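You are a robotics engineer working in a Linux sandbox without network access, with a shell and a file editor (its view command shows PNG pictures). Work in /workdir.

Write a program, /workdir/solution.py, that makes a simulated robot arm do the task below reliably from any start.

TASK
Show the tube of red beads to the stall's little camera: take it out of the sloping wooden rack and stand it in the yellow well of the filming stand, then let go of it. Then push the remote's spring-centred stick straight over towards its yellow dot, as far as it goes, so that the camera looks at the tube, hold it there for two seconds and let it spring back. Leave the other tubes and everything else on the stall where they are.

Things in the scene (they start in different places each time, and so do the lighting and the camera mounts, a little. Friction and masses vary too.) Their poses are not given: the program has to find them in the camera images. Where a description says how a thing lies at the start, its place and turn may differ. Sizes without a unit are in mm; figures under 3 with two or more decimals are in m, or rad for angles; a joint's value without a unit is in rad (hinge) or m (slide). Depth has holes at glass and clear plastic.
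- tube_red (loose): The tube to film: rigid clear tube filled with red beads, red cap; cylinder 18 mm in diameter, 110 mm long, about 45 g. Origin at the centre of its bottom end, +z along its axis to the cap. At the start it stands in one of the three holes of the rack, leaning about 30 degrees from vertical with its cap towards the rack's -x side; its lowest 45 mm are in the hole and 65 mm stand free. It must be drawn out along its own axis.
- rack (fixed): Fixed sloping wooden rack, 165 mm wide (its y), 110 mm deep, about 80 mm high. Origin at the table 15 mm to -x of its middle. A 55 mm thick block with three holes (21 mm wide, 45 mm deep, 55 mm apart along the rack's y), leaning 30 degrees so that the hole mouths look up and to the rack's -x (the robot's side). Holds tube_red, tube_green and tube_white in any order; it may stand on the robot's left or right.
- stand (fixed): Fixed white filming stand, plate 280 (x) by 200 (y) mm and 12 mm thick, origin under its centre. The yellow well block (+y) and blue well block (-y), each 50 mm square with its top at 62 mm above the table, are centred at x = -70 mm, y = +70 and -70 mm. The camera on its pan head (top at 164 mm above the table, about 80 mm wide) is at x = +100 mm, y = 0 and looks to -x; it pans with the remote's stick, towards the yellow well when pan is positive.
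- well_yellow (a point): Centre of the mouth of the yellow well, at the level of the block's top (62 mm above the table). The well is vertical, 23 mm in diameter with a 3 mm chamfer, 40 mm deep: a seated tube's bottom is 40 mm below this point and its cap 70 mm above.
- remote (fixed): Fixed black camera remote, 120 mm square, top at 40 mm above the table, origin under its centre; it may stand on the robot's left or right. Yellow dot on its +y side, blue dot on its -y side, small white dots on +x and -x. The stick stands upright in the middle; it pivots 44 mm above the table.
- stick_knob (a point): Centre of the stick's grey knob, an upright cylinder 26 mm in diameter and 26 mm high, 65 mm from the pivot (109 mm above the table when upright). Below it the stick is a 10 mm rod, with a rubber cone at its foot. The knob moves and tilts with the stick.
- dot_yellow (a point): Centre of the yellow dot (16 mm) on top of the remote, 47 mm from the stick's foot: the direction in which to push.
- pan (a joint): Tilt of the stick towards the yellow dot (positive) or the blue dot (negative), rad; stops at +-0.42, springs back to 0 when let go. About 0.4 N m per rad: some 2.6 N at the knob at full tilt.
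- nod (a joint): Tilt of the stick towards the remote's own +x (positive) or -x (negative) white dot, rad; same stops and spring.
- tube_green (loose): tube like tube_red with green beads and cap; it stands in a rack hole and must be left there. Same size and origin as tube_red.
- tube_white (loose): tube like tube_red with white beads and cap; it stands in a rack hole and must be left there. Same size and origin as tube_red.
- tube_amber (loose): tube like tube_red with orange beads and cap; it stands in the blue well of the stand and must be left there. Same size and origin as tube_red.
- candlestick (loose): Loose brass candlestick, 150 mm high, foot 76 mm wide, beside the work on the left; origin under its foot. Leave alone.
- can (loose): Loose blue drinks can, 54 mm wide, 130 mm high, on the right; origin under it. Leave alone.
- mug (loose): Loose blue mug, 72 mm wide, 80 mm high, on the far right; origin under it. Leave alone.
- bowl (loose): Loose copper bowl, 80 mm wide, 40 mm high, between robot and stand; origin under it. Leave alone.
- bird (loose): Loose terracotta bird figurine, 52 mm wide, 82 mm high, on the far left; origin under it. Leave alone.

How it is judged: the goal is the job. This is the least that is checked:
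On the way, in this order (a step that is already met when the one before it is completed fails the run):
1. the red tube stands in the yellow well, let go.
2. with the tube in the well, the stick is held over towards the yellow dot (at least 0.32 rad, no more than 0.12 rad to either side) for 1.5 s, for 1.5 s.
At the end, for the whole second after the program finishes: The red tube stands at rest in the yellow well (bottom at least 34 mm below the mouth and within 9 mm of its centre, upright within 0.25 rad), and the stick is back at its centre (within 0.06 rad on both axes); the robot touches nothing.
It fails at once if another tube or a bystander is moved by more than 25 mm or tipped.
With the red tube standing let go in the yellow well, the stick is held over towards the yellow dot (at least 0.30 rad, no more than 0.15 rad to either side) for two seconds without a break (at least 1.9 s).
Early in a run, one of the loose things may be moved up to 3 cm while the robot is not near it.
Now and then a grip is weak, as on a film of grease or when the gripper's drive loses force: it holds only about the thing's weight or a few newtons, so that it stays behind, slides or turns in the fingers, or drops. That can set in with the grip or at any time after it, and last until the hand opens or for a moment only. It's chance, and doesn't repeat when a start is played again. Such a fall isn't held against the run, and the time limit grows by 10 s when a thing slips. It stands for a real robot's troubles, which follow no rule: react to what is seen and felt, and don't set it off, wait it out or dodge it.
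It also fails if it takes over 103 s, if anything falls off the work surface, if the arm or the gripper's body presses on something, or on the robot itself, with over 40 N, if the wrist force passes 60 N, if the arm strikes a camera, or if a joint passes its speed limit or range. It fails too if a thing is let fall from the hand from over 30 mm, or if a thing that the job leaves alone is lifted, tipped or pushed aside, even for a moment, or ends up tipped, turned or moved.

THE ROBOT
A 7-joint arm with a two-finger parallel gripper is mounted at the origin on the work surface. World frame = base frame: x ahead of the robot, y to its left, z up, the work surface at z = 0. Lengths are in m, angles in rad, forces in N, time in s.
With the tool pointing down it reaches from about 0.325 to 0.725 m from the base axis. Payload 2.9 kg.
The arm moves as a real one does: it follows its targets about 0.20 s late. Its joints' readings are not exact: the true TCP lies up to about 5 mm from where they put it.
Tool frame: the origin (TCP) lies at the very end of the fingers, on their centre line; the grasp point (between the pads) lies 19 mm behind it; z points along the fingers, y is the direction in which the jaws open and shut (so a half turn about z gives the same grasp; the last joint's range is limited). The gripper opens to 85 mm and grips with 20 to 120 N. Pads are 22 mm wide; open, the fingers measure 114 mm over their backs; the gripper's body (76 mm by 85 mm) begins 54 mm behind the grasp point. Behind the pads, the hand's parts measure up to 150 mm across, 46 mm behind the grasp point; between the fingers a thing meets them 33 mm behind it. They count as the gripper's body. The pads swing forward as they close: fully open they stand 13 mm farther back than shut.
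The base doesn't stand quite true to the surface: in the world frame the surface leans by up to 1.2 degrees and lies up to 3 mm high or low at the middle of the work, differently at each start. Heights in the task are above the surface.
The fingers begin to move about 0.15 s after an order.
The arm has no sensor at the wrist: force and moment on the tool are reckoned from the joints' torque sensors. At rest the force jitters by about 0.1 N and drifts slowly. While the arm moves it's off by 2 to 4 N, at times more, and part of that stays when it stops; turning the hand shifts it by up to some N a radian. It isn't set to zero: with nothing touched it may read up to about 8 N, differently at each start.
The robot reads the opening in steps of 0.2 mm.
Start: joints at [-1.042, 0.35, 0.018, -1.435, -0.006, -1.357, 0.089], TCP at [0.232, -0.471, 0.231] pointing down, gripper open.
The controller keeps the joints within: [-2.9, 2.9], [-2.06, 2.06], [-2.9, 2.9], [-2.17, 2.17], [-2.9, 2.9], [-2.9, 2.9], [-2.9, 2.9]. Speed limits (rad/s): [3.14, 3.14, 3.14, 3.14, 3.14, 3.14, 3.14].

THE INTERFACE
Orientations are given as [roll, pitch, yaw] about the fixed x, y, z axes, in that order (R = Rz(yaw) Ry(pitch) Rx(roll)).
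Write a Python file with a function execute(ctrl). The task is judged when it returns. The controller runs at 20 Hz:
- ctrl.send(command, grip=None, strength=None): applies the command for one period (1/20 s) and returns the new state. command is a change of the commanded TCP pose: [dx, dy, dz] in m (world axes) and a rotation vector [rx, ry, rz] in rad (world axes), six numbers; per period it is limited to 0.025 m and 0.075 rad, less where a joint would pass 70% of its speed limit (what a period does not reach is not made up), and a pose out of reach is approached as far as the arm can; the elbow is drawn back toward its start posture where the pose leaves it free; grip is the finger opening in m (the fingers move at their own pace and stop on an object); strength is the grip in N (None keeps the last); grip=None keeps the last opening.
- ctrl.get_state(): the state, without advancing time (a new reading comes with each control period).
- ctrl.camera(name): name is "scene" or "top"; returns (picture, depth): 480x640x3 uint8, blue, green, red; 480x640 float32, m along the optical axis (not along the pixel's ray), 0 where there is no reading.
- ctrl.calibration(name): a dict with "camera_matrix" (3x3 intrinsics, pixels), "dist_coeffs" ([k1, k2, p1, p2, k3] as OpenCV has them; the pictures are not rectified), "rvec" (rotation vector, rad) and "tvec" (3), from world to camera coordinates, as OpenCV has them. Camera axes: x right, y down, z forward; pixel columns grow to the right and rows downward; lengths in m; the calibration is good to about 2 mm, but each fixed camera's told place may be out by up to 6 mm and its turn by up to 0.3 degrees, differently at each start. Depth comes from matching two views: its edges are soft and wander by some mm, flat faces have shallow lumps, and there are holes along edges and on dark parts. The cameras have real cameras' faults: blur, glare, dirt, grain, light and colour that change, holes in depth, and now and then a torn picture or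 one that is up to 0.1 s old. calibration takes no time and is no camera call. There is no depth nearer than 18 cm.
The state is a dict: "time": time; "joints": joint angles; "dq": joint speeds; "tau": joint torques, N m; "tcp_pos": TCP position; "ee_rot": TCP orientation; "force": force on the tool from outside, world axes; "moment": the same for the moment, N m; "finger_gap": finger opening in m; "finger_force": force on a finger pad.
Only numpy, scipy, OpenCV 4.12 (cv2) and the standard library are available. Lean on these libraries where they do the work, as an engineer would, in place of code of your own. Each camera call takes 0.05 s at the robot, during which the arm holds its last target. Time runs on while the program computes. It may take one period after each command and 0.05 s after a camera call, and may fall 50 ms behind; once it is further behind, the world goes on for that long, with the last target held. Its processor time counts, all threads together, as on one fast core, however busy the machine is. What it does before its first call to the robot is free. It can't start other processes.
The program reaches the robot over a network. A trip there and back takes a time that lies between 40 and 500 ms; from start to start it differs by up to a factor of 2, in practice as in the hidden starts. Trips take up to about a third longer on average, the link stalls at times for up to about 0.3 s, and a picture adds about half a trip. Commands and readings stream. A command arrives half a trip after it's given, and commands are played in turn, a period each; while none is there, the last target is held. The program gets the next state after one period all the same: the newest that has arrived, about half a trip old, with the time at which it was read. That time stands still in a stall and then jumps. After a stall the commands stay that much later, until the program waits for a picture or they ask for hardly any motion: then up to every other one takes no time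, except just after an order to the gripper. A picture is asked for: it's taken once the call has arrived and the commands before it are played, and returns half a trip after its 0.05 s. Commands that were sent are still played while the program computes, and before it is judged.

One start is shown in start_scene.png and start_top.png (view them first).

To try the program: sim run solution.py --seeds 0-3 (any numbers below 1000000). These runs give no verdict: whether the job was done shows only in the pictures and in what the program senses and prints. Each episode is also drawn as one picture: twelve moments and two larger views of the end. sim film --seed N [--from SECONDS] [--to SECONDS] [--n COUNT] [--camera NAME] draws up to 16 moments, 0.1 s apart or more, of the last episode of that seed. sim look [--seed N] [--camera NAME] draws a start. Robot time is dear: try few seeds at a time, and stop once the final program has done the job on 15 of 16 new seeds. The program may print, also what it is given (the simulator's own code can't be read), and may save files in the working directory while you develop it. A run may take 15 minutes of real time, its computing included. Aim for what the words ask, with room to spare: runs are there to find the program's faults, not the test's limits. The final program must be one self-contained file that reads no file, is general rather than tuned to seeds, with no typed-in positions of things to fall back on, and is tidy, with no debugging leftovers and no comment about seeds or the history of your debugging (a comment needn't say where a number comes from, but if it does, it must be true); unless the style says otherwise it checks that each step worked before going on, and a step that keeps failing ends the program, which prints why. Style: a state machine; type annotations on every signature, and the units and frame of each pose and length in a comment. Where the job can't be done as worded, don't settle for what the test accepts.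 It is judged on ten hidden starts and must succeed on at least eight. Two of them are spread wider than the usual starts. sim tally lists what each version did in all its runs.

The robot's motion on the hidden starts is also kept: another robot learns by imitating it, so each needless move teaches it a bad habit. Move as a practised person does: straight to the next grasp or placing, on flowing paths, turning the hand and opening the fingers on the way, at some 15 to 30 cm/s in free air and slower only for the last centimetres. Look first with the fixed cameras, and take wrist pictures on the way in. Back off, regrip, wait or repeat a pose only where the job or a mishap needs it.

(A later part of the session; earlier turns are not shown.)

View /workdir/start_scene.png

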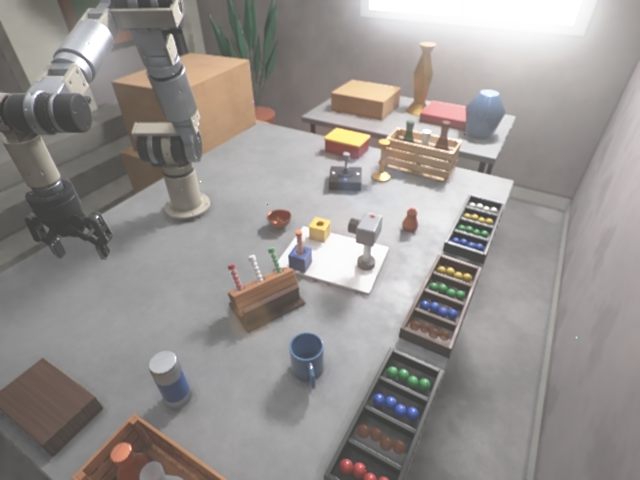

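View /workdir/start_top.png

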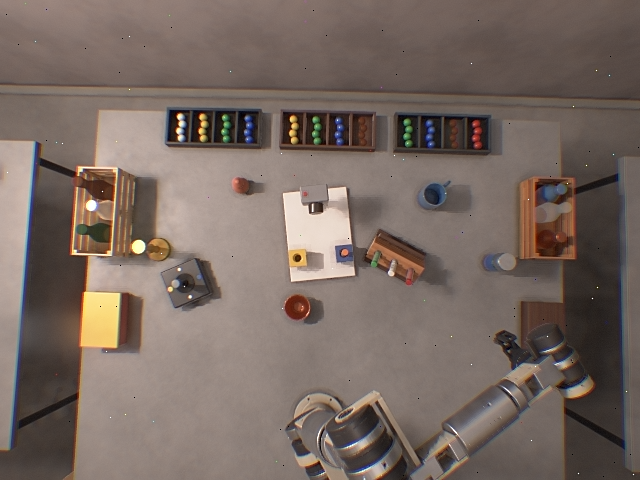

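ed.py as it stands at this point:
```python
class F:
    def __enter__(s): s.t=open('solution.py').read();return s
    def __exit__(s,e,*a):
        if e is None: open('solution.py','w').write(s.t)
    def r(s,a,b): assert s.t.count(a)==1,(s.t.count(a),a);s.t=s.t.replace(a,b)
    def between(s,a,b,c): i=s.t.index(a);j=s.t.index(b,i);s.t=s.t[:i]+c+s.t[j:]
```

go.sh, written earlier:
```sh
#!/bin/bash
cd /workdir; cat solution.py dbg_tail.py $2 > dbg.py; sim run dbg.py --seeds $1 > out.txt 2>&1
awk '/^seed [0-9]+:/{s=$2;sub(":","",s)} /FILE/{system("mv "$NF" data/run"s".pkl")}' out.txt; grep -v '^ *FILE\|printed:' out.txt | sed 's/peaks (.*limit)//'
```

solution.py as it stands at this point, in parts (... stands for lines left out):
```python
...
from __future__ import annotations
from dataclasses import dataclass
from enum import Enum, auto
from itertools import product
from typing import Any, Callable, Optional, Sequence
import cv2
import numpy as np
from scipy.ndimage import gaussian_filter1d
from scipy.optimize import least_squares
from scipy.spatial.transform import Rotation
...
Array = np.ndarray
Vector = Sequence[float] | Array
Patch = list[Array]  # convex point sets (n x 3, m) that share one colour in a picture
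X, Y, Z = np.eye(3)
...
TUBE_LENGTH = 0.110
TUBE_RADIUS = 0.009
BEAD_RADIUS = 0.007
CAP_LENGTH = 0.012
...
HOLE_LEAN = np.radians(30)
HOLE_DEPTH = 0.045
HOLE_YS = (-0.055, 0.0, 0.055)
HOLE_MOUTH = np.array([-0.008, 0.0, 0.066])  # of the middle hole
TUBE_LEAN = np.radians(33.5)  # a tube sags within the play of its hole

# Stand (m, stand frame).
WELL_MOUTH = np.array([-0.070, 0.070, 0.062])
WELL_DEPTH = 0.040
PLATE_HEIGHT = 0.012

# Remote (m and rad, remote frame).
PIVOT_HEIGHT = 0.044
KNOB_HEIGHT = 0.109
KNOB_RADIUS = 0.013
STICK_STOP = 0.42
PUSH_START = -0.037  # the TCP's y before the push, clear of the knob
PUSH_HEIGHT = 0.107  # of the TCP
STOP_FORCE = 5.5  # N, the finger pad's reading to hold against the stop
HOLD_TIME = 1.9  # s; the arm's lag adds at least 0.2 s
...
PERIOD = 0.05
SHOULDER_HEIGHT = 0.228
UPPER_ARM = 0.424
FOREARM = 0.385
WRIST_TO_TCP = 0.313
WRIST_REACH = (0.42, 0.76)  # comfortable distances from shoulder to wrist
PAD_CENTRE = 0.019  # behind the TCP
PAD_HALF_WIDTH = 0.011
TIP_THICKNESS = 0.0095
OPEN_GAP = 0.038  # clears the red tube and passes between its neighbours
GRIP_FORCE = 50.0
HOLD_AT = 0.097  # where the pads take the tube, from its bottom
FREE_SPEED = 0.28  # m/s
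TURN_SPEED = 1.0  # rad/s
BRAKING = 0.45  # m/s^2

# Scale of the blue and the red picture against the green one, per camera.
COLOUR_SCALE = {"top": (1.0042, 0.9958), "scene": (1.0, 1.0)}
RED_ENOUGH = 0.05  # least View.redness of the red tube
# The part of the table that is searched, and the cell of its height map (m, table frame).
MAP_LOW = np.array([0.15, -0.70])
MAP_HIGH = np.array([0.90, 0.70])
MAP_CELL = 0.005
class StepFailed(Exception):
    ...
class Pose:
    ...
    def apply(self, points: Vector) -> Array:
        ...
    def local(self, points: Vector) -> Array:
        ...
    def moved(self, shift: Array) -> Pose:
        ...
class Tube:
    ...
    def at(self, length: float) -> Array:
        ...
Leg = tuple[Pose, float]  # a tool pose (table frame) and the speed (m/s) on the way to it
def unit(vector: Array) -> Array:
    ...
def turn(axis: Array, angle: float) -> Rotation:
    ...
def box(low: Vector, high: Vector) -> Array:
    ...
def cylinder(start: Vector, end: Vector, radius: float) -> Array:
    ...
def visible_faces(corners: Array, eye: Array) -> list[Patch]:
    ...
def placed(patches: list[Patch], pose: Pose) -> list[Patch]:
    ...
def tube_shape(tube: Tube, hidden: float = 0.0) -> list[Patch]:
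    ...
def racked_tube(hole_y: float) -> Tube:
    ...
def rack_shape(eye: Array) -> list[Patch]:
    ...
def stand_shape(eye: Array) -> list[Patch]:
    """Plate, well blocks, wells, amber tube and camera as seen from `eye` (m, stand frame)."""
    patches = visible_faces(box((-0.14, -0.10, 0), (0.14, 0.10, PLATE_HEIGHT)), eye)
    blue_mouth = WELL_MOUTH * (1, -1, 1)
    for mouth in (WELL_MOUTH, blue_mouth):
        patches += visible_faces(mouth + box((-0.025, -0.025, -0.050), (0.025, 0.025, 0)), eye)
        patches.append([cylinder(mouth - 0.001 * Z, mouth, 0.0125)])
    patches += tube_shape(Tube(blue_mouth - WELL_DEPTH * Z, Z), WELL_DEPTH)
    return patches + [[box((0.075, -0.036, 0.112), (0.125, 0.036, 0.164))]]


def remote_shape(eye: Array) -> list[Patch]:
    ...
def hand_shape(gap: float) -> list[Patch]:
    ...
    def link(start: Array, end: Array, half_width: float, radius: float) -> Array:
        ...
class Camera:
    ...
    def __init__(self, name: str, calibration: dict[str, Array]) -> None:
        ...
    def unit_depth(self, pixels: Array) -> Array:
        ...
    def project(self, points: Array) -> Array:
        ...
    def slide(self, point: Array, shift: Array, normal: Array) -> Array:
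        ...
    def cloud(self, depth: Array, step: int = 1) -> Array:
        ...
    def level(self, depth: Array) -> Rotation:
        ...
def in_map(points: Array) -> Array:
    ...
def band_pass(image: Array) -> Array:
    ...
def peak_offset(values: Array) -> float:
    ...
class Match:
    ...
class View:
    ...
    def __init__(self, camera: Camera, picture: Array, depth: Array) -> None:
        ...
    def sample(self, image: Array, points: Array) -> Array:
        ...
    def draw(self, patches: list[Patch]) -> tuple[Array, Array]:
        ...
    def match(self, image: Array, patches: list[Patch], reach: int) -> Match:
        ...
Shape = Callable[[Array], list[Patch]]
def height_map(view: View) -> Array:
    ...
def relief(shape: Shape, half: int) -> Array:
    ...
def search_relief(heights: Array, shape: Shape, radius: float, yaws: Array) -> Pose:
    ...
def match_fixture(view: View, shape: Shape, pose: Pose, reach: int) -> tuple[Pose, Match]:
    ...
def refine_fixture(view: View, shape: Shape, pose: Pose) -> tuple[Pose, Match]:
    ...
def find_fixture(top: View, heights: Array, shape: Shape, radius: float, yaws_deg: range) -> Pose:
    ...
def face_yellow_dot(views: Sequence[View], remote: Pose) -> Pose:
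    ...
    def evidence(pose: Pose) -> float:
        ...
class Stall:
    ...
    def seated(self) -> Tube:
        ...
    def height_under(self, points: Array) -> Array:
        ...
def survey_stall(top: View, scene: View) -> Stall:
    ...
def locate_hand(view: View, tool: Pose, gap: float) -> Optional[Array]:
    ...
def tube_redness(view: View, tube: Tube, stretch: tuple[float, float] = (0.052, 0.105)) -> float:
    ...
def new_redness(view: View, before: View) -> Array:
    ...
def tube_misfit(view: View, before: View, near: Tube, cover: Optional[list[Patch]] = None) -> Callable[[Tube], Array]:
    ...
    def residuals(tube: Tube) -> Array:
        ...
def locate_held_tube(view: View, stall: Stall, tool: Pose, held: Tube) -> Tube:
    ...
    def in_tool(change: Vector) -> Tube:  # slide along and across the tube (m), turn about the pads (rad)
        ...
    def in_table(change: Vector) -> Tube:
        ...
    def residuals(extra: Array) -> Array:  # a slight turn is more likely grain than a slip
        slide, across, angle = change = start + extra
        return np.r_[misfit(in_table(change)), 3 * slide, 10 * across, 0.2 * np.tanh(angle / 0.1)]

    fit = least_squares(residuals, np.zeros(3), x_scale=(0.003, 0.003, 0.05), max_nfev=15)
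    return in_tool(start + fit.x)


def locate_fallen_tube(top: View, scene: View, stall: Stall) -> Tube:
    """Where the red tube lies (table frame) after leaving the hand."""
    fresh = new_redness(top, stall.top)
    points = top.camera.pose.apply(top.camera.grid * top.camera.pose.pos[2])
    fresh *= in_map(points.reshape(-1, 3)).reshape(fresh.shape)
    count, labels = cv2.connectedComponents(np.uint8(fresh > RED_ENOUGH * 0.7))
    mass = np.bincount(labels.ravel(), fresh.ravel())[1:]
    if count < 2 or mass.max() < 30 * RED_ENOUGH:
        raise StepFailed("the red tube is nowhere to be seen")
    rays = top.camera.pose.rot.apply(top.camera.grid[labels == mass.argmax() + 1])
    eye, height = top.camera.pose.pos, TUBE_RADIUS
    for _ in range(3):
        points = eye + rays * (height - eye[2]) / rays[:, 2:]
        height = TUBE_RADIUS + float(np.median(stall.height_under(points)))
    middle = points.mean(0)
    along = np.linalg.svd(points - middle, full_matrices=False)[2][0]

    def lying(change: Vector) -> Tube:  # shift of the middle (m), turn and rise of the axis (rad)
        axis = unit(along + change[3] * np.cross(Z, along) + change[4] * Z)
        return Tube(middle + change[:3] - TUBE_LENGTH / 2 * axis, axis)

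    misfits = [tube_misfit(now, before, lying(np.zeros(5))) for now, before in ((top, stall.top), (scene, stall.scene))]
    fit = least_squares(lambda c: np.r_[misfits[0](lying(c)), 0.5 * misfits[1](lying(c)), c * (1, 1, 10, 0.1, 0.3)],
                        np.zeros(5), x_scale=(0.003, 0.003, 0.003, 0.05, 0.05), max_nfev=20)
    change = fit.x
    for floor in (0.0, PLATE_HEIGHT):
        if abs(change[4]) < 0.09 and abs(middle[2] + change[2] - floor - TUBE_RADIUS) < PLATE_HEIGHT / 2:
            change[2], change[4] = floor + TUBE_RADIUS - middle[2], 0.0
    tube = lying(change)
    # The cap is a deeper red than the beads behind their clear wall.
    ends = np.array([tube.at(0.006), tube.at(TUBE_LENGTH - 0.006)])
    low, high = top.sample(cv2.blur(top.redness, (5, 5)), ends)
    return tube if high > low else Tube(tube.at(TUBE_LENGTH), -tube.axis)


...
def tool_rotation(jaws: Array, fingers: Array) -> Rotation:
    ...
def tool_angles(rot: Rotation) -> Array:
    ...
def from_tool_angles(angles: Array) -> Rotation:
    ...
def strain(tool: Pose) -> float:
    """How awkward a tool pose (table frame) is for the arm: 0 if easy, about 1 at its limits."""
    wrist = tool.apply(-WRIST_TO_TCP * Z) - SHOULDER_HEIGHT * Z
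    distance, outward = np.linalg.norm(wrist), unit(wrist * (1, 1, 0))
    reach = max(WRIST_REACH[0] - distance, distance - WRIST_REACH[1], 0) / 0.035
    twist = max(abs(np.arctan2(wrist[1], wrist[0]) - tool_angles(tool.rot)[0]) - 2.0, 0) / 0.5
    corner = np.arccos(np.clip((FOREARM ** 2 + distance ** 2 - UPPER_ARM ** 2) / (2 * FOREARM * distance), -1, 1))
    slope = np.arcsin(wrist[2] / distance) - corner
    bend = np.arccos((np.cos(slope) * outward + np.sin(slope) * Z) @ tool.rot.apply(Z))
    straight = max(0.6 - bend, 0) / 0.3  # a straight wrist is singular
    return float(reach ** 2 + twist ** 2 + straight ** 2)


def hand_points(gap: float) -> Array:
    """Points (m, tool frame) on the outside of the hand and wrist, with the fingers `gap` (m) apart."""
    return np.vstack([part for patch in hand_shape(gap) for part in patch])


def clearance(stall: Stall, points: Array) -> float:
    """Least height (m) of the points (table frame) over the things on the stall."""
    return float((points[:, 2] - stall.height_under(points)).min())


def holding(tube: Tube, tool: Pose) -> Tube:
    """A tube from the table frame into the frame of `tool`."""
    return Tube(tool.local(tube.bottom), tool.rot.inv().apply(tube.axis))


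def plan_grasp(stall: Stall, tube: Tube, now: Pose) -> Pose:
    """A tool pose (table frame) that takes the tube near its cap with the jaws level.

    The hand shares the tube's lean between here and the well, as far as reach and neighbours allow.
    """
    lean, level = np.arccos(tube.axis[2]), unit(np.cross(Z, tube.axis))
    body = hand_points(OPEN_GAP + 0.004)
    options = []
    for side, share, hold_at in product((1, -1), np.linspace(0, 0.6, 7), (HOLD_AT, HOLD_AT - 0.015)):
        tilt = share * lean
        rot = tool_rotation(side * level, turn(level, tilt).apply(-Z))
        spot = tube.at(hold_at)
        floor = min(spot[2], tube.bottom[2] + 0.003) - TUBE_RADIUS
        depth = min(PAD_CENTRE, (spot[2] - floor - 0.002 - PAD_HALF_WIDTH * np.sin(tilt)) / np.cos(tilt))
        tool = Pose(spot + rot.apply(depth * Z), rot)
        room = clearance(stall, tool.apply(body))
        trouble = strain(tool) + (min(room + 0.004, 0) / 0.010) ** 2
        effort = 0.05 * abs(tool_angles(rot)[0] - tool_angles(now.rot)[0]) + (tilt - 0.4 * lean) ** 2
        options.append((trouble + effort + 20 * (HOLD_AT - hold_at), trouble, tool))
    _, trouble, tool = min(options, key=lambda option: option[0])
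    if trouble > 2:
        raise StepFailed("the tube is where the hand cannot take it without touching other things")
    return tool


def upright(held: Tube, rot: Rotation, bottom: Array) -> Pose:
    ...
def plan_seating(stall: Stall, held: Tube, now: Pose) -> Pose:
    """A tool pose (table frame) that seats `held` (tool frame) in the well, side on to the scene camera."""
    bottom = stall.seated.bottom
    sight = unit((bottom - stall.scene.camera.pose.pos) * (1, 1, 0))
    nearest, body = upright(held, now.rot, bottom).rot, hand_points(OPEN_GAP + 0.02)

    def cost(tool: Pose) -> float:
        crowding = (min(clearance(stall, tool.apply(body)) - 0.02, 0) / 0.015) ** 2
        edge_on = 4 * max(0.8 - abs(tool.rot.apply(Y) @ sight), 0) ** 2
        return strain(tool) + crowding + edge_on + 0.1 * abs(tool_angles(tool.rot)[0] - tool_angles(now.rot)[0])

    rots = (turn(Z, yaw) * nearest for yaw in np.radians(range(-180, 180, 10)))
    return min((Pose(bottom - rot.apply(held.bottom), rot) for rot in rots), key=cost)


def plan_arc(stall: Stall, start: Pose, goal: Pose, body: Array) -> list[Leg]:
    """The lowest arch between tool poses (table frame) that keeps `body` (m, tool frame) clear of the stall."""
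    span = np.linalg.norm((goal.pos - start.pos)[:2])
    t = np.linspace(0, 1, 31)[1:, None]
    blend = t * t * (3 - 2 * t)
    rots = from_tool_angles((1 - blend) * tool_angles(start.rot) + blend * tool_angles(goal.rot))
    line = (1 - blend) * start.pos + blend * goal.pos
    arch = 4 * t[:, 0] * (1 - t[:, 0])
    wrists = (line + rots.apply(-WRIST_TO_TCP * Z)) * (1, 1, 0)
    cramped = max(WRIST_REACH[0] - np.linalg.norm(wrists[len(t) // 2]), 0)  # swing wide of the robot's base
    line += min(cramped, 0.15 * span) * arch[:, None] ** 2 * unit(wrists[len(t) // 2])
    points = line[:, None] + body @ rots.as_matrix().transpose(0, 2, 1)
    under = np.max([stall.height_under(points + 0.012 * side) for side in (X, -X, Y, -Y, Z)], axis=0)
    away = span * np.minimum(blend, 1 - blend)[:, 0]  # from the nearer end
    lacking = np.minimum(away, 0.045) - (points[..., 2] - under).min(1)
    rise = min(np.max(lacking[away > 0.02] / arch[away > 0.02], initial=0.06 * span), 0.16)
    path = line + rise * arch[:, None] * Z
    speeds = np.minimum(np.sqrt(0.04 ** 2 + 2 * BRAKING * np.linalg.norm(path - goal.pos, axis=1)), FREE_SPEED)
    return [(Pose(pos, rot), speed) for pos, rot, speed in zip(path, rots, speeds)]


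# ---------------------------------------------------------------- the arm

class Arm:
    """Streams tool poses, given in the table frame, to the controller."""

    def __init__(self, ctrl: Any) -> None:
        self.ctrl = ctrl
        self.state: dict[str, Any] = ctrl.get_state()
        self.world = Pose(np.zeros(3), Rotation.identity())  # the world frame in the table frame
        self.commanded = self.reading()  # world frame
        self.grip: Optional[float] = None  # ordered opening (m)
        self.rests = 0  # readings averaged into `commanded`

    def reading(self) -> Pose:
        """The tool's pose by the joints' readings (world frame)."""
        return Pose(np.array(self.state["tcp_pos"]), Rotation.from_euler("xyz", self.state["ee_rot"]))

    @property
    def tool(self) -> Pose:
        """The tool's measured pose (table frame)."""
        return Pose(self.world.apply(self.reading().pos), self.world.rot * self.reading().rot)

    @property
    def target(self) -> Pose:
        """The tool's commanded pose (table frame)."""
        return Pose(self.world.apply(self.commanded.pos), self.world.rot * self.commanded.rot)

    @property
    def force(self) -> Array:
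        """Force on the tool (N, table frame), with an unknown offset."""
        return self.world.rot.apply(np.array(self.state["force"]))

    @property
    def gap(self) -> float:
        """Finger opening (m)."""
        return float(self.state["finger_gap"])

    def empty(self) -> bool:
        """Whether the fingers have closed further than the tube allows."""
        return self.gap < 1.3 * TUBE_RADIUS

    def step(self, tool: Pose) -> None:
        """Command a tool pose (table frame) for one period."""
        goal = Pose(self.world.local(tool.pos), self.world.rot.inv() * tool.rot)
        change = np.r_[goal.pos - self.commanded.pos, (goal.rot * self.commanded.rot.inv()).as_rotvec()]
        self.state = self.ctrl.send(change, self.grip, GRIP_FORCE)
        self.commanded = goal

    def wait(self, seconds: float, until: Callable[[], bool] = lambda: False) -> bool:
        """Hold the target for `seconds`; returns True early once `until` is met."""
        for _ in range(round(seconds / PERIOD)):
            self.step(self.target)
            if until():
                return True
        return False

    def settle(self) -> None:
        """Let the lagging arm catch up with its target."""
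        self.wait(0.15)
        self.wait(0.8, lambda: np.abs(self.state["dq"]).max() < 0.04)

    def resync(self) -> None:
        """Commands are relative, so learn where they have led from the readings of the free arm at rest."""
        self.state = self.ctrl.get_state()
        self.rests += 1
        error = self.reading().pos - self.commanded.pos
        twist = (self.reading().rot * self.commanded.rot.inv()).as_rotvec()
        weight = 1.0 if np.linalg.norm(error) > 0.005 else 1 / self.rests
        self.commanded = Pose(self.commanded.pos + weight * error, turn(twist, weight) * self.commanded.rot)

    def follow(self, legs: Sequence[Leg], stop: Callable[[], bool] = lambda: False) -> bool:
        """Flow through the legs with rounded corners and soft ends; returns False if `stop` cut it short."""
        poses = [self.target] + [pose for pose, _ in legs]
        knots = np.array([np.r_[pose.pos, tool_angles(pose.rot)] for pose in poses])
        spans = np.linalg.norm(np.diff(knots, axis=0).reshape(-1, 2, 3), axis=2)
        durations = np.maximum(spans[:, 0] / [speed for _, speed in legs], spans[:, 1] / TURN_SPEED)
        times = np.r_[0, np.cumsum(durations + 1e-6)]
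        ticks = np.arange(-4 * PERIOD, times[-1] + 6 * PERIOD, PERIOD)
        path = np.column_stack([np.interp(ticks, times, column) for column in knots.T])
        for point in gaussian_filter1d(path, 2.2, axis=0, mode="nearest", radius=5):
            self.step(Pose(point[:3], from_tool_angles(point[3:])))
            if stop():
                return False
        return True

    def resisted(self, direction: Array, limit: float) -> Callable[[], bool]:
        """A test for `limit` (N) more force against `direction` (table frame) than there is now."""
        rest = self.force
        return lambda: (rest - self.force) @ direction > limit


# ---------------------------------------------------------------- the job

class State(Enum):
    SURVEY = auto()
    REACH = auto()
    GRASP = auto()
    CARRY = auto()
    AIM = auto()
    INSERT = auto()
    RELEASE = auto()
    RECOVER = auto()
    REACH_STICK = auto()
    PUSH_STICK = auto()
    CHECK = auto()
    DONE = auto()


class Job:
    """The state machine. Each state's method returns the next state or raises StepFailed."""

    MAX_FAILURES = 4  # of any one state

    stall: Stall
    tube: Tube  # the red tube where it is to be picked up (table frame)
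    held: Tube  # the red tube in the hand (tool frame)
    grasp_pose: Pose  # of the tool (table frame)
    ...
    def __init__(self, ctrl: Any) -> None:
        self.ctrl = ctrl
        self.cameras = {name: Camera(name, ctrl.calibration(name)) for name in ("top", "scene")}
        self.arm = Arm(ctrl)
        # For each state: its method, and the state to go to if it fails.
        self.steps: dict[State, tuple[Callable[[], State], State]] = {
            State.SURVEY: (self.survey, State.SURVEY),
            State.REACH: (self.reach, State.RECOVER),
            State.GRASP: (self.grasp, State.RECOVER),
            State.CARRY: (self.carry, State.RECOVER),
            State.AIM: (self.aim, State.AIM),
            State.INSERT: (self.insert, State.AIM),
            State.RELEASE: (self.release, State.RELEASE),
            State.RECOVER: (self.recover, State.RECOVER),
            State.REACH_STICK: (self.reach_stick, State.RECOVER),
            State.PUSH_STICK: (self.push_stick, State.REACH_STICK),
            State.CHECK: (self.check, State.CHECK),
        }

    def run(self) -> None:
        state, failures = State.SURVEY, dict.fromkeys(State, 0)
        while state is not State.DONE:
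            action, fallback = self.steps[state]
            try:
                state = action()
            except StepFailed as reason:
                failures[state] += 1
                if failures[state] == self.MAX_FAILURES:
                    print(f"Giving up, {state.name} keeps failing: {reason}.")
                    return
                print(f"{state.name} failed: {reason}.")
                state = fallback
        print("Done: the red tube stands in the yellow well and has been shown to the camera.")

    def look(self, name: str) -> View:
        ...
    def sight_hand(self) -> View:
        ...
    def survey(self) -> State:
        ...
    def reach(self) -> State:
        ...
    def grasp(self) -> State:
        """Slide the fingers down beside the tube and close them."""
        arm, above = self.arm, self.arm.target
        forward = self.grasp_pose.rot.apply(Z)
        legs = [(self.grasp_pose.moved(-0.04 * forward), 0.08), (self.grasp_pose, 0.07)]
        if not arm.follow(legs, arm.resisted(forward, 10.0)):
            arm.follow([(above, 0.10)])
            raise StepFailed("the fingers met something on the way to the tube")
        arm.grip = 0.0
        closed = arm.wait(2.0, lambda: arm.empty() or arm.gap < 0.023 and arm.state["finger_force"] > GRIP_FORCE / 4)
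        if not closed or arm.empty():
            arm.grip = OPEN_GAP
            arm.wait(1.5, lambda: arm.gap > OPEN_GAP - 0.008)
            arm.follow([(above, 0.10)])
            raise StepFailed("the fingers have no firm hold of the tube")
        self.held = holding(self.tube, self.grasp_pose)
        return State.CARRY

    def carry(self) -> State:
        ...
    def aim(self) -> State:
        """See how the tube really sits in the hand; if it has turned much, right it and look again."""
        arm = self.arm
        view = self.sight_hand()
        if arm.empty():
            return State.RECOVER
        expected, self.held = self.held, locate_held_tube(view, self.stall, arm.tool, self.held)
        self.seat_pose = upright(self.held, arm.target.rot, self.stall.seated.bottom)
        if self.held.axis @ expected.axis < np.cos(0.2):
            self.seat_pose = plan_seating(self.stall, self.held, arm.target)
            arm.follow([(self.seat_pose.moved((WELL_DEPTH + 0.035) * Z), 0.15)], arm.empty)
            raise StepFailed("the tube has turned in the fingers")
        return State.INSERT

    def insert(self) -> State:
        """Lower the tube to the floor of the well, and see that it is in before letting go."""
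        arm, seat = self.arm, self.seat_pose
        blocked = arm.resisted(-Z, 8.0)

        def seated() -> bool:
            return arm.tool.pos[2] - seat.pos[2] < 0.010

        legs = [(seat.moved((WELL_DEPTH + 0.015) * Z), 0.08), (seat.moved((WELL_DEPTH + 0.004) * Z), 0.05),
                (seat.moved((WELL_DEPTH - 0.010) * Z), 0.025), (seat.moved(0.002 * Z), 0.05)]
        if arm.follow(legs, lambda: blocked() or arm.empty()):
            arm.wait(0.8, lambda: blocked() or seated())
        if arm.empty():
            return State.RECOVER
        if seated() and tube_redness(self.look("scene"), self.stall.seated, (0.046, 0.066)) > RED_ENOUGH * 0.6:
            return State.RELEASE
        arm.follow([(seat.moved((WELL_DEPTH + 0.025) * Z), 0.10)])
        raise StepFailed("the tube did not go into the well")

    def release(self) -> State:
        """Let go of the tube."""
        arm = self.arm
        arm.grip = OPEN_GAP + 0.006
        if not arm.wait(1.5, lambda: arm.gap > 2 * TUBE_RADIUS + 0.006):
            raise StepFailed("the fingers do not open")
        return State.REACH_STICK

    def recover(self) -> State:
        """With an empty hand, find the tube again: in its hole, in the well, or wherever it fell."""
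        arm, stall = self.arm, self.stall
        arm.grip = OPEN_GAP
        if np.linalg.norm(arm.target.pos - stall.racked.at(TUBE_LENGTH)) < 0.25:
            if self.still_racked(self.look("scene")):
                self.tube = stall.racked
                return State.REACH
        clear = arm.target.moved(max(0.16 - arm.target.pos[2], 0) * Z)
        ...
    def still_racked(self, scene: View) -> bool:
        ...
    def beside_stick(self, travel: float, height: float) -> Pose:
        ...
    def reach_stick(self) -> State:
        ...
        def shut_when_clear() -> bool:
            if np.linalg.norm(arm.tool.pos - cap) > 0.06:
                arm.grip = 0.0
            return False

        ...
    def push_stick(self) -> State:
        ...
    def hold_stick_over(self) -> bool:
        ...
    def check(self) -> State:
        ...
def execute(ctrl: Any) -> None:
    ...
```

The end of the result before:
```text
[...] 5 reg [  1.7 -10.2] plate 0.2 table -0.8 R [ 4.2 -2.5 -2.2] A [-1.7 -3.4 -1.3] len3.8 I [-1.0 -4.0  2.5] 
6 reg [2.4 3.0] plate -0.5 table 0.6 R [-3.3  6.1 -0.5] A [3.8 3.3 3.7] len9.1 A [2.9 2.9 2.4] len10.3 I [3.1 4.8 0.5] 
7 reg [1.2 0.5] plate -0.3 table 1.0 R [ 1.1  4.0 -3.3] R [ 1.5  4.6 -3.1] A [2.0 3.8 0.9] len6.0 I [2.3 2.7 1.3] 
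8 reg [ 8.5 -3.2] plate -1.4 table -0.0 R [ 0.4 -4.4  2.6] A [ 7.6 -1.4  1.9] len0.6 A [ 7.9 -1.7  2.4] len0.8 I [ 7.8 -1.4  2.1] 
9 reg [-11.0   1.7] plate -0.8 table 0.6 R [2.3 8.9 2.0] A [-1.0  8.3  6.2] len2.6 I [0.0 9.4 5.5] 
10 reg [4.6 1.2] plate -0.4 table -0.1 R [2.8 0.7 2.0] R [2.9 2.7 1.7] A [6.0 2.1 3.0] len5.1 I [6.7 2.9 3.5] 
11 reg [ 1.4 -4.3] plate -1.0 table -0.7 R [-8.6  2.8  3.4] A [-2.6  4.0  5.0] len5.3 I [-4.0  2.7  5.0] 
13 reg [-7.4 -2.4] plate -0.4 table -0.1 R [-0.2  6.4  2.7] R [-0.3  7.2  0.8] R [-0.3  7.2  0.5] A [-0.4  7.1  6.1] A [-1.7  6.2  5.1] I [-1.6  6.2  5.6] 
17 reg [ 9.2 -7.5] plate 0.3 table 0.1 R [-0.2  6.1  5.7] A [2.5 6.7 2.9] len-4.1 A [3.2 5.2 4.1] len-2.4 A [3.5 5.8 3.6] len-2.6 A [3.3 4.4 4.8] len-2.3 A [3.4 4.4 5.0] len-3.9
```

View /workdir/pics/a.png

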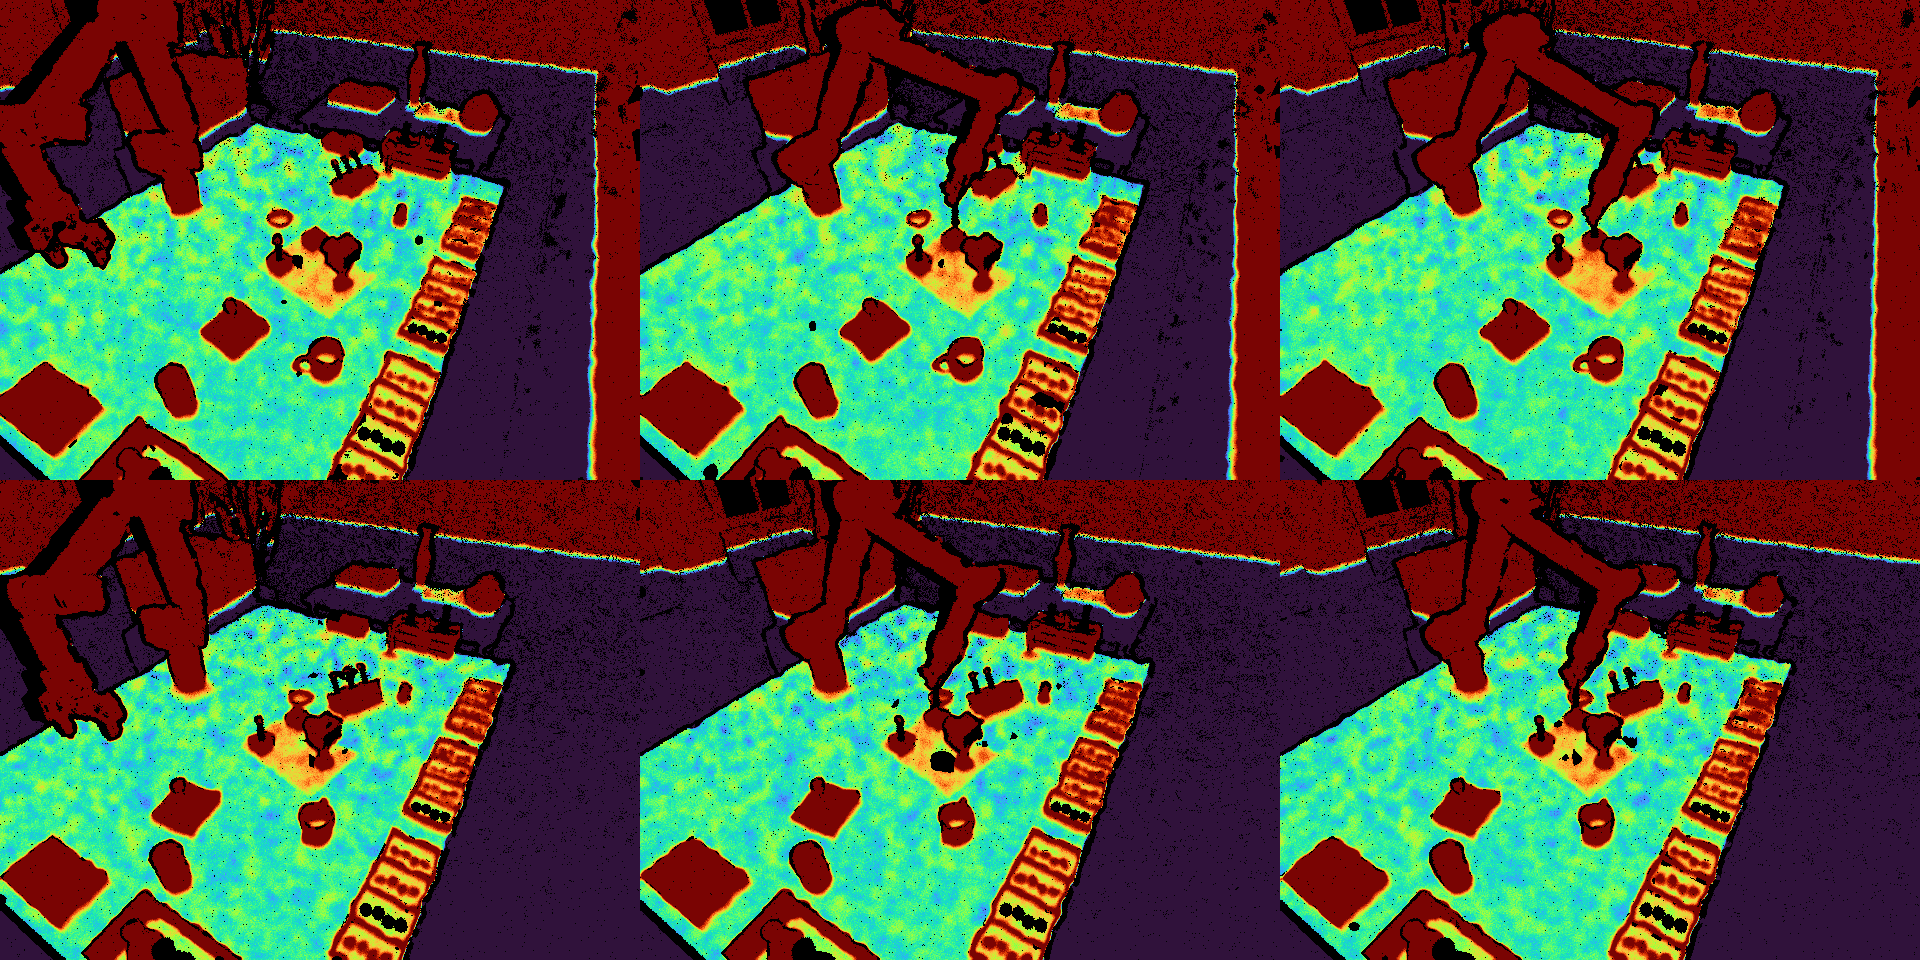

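```bash
cd /workdir; python3 - <<'E'
from ed import F
with F() as f:
    f.between("    def insert(","    def release(",'''    def insert(self) -> State:
        """Lower the tube to the floor of the well, and see that it is in before letting go."""
        arm, seated = self.arm, self.stall.seated
        # The aim is least sure along the line of sight, so after a miss try nearer and farther.
        sight = unit((seated.bottom - self.cameras["scene"].pose.pos) * (1, 1, 0))
        seat = self.seat_pose.moved(AIM_NUDGES[self.failures[State.INSERT]] * sight)
        entered = self.lower_into_well(seat)
        if arm.empty():
            return State.RECOVER
        if entered and tube_redness(self.look("scene"), seated, (0.046, 0.066)) > 0.6 * RED_ENOUGH:
            return State.RELEASE
        arm.follow([(seat.moved((WELL_DEPTH + 0.025) * Z), 0.10)])
        raise StepFailed("the tube did not go into the well")

    def lower_into_well(self, seat: Pose) -> bool:
        """Go down to the tool pose `seat` (table frame), slowly past the rim; returns whether the way was free."""
        arm = self.arm
        blocked = arm.resisted(-Z, 7.0)

        def deep() -> bool:
            return arm.tool.pos[2] - seat.pos[2] < 0.015

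        legs = [(seat.moved((WELL_DEPTH + 0.017) * Z), 0.08), (seat.moved((WELL_DEPTH + 0.004) * Z), 0.05),
                (seat.moved((WELL_DEPTH - 0.011) * Z), TOUCH_SPEED), (seat.moved(0.001 * Z), 0.05)]
        if arm.follow(legs, lambda: blocked() or arm.empty()):
            arm.wait(1.0, lambda: blocked() or deep())
        if blocked():
            arm.give_way()
        return deep()

''')
    f.r("    def resisted(",'''    def give_way(self) -> None:
        """Take the load off a contact at once by moving the target back to where the tool is."""
        target, back = self.target, self.tool.pos - self.target.pos
        steps = int(np.linalg.norm(back) / 0.006) + 1
        for k in range(1, steps + 1):
            self.step(target.moved(back * k / steps))

    def resisted(''')
    f.r("FREE_SPEED = 0.28  # m/s\n","FREE_SPEED = 0.28  # m/s\nTOUCH_SPEED = 0.012  # m/s; slow enough to stop on contact in spite of the lag\n")
    f.r("PLATE_HEIGHT = 0.012\n","PLATE_HEIGHT = 0.012\nAIM_NUDGES = (0.0, 0.0035, -0.0035, 0.007, -0.007)  # along the scene camera's line of sight, try by try\n")
    f.r("MAX_FAILURES = 4","MAX_FAILURES = len(AIM_NUDGES)")
    f.r("        state, failures = State.SURVEY, dict.fromkeys(State, 0)\n","        state = State.SURVEY\n")
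    f.r("                failures[state] += 1\n                if failures[state]","                self.failures[state] += 1\n                if self.failures[state]")
    f.r("        self.arm = Arm(ctrl)\n","        self.arm = Arm(ctrl)\n        self.failures = dict.fromkeys(State, 0)\n")
    f.r("        expected, self.held = self.held, locate","        self.held = locate")
    f.r("        if self.held.axis @ expected.axis < np.cos(0.2):","        if arm.target.rot.apply(self.held.axis)[2] < np.cos(0.15):")
    f.r('StepFailed("the tube has turned in the fingers")','StepFailed("the tube was hanging askew")')
    # clearance by an envelope of the hand
    f.between("def clearance(","def holding(",'''def clearance(stall: Stall, tool: Pose, gap: float) -> float:
    """Least distance (m) from the hand at `tool` (table frame), fingers `gap` (m) apart, to things on the stall."""
    cells = np.argwhere(stall.heights > PLATE_HEIGHT + 0.010)
    x, y, z = tool.local(np.c_[MAP_LOW + MAP_CELL * cells, stall.heights[tuple(cells.T)]]).T
    behind = (0.0, 0.036, 0.050, 0.090, 0.110, 0.130, 0.170, 0.180)  # the TCP
    half_x = np.interp(-z, behind, (0.011, 0.012, 0.019, 0.019, 0.022, 0.038, 0.038, 0.028))
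    half_y = np.interp(-z, behind, (gap / 2 + 0.008, gap / 2 + 0.014, gap / 2 + 0.033, 0.070, 0.065, 0.042, 0.038, 0.028))
    return float(np.max([np.abs(x) - half_x, np.abs(y) - half_y, z], axis=0).min())


''')
    f.r("    body = hand_points(OPEN_GAP + 0.004)\n","")
    f.r("(HOLD_AT, HOLD_AT - 0.015)):","HOLD_AT - np.arange(3) * 0.014):")
    f.r("""        room = clearance(stall, tool.apply(body))
        trouble = strain(tool) + (min(room + 0.004, 0) / 0.010) ** 2
""","        trouble = strain(tool) + (min(clearance(stall, tool, OPEN_GAP) - room, 0) / 0.006) ** 2\n")
    f.r("    options = []\n    for side, share","    room = 0.004 if tube is stall.racked else 0.012  # wanted around the hand\n    options = []\n    for side, share")
    f.r("    if trouble > 2:\n        raise StepFailed(\"the tube is where the hand cannot take it without touching other things\")","    if trouble > 2 and tube is not stall.racked:\n        raise StepFailed(\"the tube lies out of reach or too close to other things\")")
    f.r("    nearest, body = upright(held, now.rot, bottom).rot, hand_points(OPEN_GAP + 0.02)","    nearest = upright(held, now.rot, bottom).rot")
    f.r("clearance(stall, tool.apply(body)) - 0.02, 0) / 0.015","clearance(stall, tool, OPEN_GAP) - 0.018, 0) / 0.010")
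    f.r("max(0.6 - bend, 0) / 0.3","max(0.85 - bend, 0) / 0.3")
    f.between("        legs = [(self.grasp_pose.moved(-0.04 * forward)","        arm.grip = 0.0\n        closed",'''        legs = [(self.grasp_pose.moved(-0.04 * forward), 0.08),
                (self.grasp_pose, 0.07 if self.tube is self.stall.racked else TOUCH_SPEED)]
        if not arm.follow(legs, arm.resisted(forward, 9.0)):
            arm.give_way()
            if (self.grasp_pose.pos - arm.tool.pos) @ forward > 0.006:
                arm.follow([(above, 0.10)])
                raise StepFailed("the fingers met something on the way to the tube")
''')
    f.between("def locate_fallen_tube(","    def lying(",'''def locate_fallen_tube(top: View, scene: View, stall: Stall) -> Tube:
    """Where the red tube lies (table frame) after leaving the hand."""
    fresh, eye = new_redness(top, stall.top), top.camera.pose.pos
    labels = cv2.connectedComponents(np.uint8(fresh > 1.2 * RED_ENOUGH))[1]
    for label in np.argsort(-np.bincount(labels.ravel(), fresh.ravel() ** 2)[1:])[:8] + 1:
        rays, height = top.camera.pose.rot.apply(top.camera.grid[labels == label]), TUBE_RADIUS
        for _ in range(3):
            points = eye + rays * (height - eye[2]) / rays[:, 2:]
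            height = TUBE_RADIUS + float(np.median(stall.height_under(points)))
        width, length = sorted(cv2.minAreaRect(np.float32(points[:, :2]))[1])
        if 0.008 < width < 0.030 and 0.070 < length < 0.135:
            break
    else:
        raise StepFailed("the red tube is nowhere to be seen")
    middle = points.mean(0)
    along = np.linalg.svd(points - middle, full_matrices=False)[2][0]

''')
    f.between("    change = fit.x\n","    # The cap is",'''    tube = lying(fit.x)
    line = np.linspace(tube.bottom, tube.at(TUBE_LENGTH), 12)
    on_plate = np.all(np.abs(stall.stand.local(line)[:, :2]) < PLATE_HALF_SIZE, axis=1).mean()
    if abs(tube.axis[2]) < 0.2 and np.median(stall.height_under(line)) < 0.018 and not 0 < on_plate < 0.5:
        rest = TUBE_RADIUS + (PLATE_HEIGHT if on_plate else 0.0)  # it lies flat, so its height is known
        tube = Tube(np.append(tube.bottom[:2], rest), unit(tube.axis * (1, 1, 0)))
''')
    f.r("PLATE_HEIGHT = 0.012\n","PLATE_HALF_SIZE = np.array([0.14, 0.10])\nPLATE_HEIGHT = 0.012\n")
    f.r("box((-0.14, -0.10, 0), (0.14, 0.10, PLATE_HEIGHT))","box((*-PLATE_HALF_SIZE, 0), (*PLATE_HALF_SIZE, PLATE_HEIGHT))")
E
cat > f_probe.py <<'E'
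_a=Job.aim
def aim(j):
    r=_a(j);v=j.look('top');P=j.arm.tool;m=v.match(np.minimum(v.grey,1),placed(hand_shape(.017),P),4)
    s=unit((j.stall.seated.bottom-j.cameras['scene'].pose.pos)*(1,1,0));j.B=np.array([np.cross(s,Z),s,Z])
    print('top',j.B@v.camera.slide(P.apply(-.1*Z),m.shift,Z)*1e3,'%.2f'%m.quality);return r
def release(j):
    a=j.arm;c=j.seat_pose;a.wait(.4);t=a.target;out=[]
    a.follow([(t.moved(-.012*Z),.005)],a.resisted(-Z,6));fl=(a.tool.pos-c.pos)[2];a.give_way();t=a.target.moved(.022*Z)
    a.follow([(t,.05)])
    for e in j.B[:2]:
        for sg in(1,-1):
            a.follow([(t.moved(sg*.011*e),.02)]);a.wait(.7);out.append((a.tool.apply(j.held.at(.01))-c.apply(j.held.at(.01)))@e*1e3)
        a.follow([(t,.03)])
    o=np.reshape(out,(2,2));print('PROBE centre',o.mean(1),'half',(o[:,0]-o[:,1])/2,'floor %.1f'%(fl*1e3));return State.DONE
Job.aim,Job.release=aim,release
E
./go.sh 17-24 f_probe.py
```

```text
seed 17: ran (32.98 s, 0.51 s of it while the program computed)
  : {'wrist_N': 19.99, 'joint_speed': 0.36}
    [SURVEY 0.0] r0.01 r0.00 r0.00 r0.00 r0.32 r0.16 r0.32 r0.16 [REACH 0.9]   hand [-4.4  6.7  4.8] ang [-28.1 -13.8  -0.3] q0.36
    r0.16 r0.16 [GRASP 5.9] [CARRY 8.0] [AIM 11.1]   hand [ 3.7  1.4 -0.2] ang [-7.7 20.1  0. ] q0.27
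      held d [ 3.1 -0.4 -0.6] turn 3.3
    top [-1.2 -9.6  0. ] 0.21
    [INSERT 12.0] INSERT failed: the tube did not go into the well.
    [AIM 14.7]   hand [ 0.6 -1.1 -0.6] ang [-7.8 23.4 -0. ] q0.32
      held d [-1.7  0.2  4.2] turn -2.0
    top [-0.5 -7.5  0. ] 0.18
    [INSERT 15.7] r0.10 [RELEASE 18.8] PROBE centre [-0.6  4.8] half [3.7 3.8] floor -0.8
    Done: the red tube stands in the yellow well and has been shown to the camera.
seed 18: ran (30.99 s, 0.56 s of it while the program computed)
  : {'wrist_N': 12.7, 'joint_speed': 0.35}
    [SURVEY 0.0] r0.06 r0.00 r0.20 r0.25 r0.03 r0.00 r0.20 r0.25 [REACH 1.3]   hand [ 1.8  7.9 -1.1] ang [ 9.5 -6.7 -0.1] q0.42
    r0.25 r0.25 [GRASP 5.1] [CARRY 7.0] [AIM 10.4]   hand [2.8 1.8 2.8] ang [ 9.9 26.9  0. ] q0.32
      held d [ 1.5  0.3 -4.7] turn -1.0
    top [-2.1 -0.7  0. ] 0.22
    [INSERT 12.3] r0.16 [RELEASE 15.8] PROBE centre [0.3 0.9] half [6.8 3.4] floor -4.4
    Done: the red tube stands in the yellow well and has been shown to the camera.
seed 19: ran (28.92 s, 0.44 s of it while the program computed)
  : {'wrist_N': 15.75, 'joint_speed': 0.29}
    [SURVEY 0.0] r0.00 r0.00 r0.22 r0.27 r0.01 r0.02 r0.22 r0.27 [REACH 1.0]   hand [-2.5  4.6  0.9] ang [-24.  -10.5   0. ] q0.39
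    r0.26 r0.27 [GRASP 3.2] [CARRY 5.0] [AIM 8.7]   hand [-2.2  2.4  4.3] ang [-3.7 23.3 -0.1] q0.34
      held d [-1.6  0.1 -6.6] turn -0.1
    top [-1.  -1.7  0. ] 0.19
    [INSERT 10.3] r0.17 [RELEASE 13.6] PROBE centre [ 0.7 -0.8] half [4.1 3.8] floor -4.8
    Done: the red tube stands in the yellow well and has been shown to the camera.
seed 20: ran (29.56 s, 0.46 s of it while the program computed)
  : {'wrist_N': 10.94, 'joint_speed': 0.28}
    [SURVEY 0.0] r0.00 r0.00 r0.27 r0.23 r0.01 r0.00 r0.27 r0.23 [REACH 1.1]   hand [ 1.6  2.5 -0.2] ang [-10.   -3.7  -0.1] q0.43
    r0.23 r0.23 [GRASP 4.3] [CARRY 6.2] [AIM 9.4]   hand [2.  1.6 1.6] ang [-10.1  30.1  -0. ] q0.34
      held d [-1.9  0.3 -5.1] turn 2.1
    top [-3.  -2.1  0. ] 0.12
    [INSERT 11.0] r0.07 [RELEASE 14.2] PROBE centre [0.9 4.6] half [6.4 2.7] floor -5.9
    Done: the red tube stands in the yellow well and has been shown to the camera.
seed 21: ran (77.22 s, 0.67 s of it while the program computed)
  : {'wrist_N': 1.58, 'joint_speed': 0.21}
    [SURVEY 0.0] r0.01 r0.00 r0.04 r0.00 r0.26 r0.14 r0.26 r0.14 [REACH 0.9]   hand [-4.2  1.8  0.2] ang [  3.2 -10.   -0.1] q0.19
    r0.04 r0.14 REACH failed: the red tube is no longer where it was seen.
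    [RECOVER 6.2] r0.04 r0.14 r0.01 r0.00 r0.14 r0.14 [REACH 11.4]   hand [ 0.3 -0.7 -0.8] ang [  3.  -10.1   0. ] q0.18
    r0.04 r0.14 REACH failed: the red tube is no longer where it was seen.
    [RECOVER 16.8] r0.04 r0.14 r0.01 r0.00 r0.05 r0.14 RECOVER failed: the red tube is nowhere to be seen.
    [RECOVER 22.0] r0.01 r0.00 r0.05 r0.14   fallen [-178.3 -177.2    9. ] [ 57.6 -81.7  -0. ]
    [REACH 23.1]   hand [ 3.4 -1.1 -5.6] ang [-54.8  45.   -0. ] q0.12
    [GRASP 26.0] GRASP failed: the fingers have no firm hold of the tube.
    [RECOVER 32.2] r0.02 r0.01 r0.15 r0.14 [REACH 35.9]   hand [-3.6 -0.1  9.1] ang [  3.  -10.1   0. ] q0.22
      hand [-3.5  0.5  8.2] ang [  3.1 -10.    0. ] q0.23
    r0.05 r0.14 REACH failed: the red tube is no longer where it was seen.
    [RECOVER 41.5] r0.05 r0.14 r0.01 r0.00 r0.14 r0.14 [REACH 46.6]   hand [-0.   0.7 -3.4] ang [  3.  -10.1  -0. ] q0.18
    r0.04 r0.14 REACH failed: the red tube is no longer where it was seen.
    [RECOVER 51.9] r0.04 r0.14 r0.01 r0.00 r0.05 r0.14   fallen [ 13.1 -73.3   9. ] [ 41.8 -90.9  -0. ]
    [REACH 57.0]   hand [ 4.4 -0.7 -5.8] ang [-65.4  54.1  -0.1] q0.07
    [GRASP 60.3] GRASP failed: the fingers have no firm hold of the tube.
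    [RECOVER 66.7] r0.04 r0.00 r0.14 r0.14 [REACH 70.0]   hand [-4.2 -0.3  8.8] ang [  3.  -10.1  -0. ] q0.23
      hand [-4.4  0.8  7.6] ang [  3.1 -10.1   0. ] q0.23
    r0.05 r0.14 Giving up, REACH keeps failing: the red tube is no longer where it was seen.
seed 22: ran (30.74 s, 0.54 s of it while the program computed)
  : {'wrist_N': 7.34, 'joint_speed': 0.32}
    [SURVEY 0.0] r0.00 r0.00 r0.29 r0.24 r0.00 r0.03 r0.29 r0.24 [REACH 0.9]   hand [-4.   5.1  3.8] ang [ 14.3 -13.8  -0.5] q0.39
    r0.23 r0.24 [GRASP 4.5] [CARRY 6.7] [AIM 10.2]   hand [1.4 0.7 3.1] ang [14.  20.3  0.1] q0.19
      held d [-10.2  -2.5  -3.5] turn -3.6
    top [-0.6 -3.1  0. ] 0.27
    [INSERT 11.6] r0.10 [RELEASE 14.8] PROBE centre [0.6 1.4] half [11.   4.7] floor -10.3
    Done: the red tube stands in the yellow well and has been shown to the camera.
seed 23: ran (32.18 s, 0.47 s of it while the program computed)
  : {'wrist_N': 14.99, 'joint_speed': 0.4}
    [SURVEY 0.0] r0.28 r0.17 r0.01 r0.00 r0.06 r0.02 r0.28 r0.17 [REACH 1.1]   hand [-4.2  4.   0.1] ang [-16.7 -13.6  -0.1] q0.21
    r0.16 r0.17 [GRASP 6.6] [CARRY 8.7] [AIM 11.6]   hand [ 3.4  2.6 -0.4] ang [-6.8 20.3 -0. ] q0.29
      held d [ 0.8 -0.1 -0.8] turn -0.8
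    top [-0.6 -1.4  0. ] 0.18
    [INSERT 13.7] r0.13 [RELEASE 17.0] PROBE centre [ 1.  -1.5] half [3.9 3.5] floor -4.2
    Done: the red tube stands in the yellow well and has been shown to the camera.
seed 24: ran (29.77 s, 0.54 s of it while the program computed)
  : {'wrist_N': 12.72, 'joint_speed': 0.46}
    [SURVEY 0.0] r0.26 r0.23 r0.00 r0.00 r0.00 r0.00 r0.26 r0.23 [REACH 1.0]   hand [-3.1  6.1 -0.1] ang [-7.7 -7.4 -0. ] q0.43
    r0.23 r0.23 [GRASP 4.1] [CARRY 6.1] [AIM 9.7]   hand [-2.2  3.9  1.9] ang [-7.4 27.  -0. ] q0.24
      held d [ 1.8 -0.2 -3.9] turn -0.2
    top [-1.4 -5.3  0. ] 0.13
    [INSERT 11.3] r0.13 [RELEASE 14.5] PROBE centre [2.2 2.7] half [5.6 3.8] floor -5.0
    Done: the red tube stands in the yellow well and has been shown to the camera.
seed 17 drawn, picture: /workdir/pics/film_35_17.png
seed 18 drawn, picture: /workdir/pics/film_35_18.png
seed 19 drawn, picture: /workdir/pics/film_35_19.png
seed 20 drawn, picture: /workdir/pics/film_35_20.png
seed 21 drawn, picture: /workdir/pics/film_35_21.png
seed 22 drawn, picture: /workdir/pics/film_35_22.png
seed 23 drawn, picture: /workdir/pics/film_35_23.png
seed 24 drawn, picture: /workdir/pics/film_35_24.png
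8 run
```

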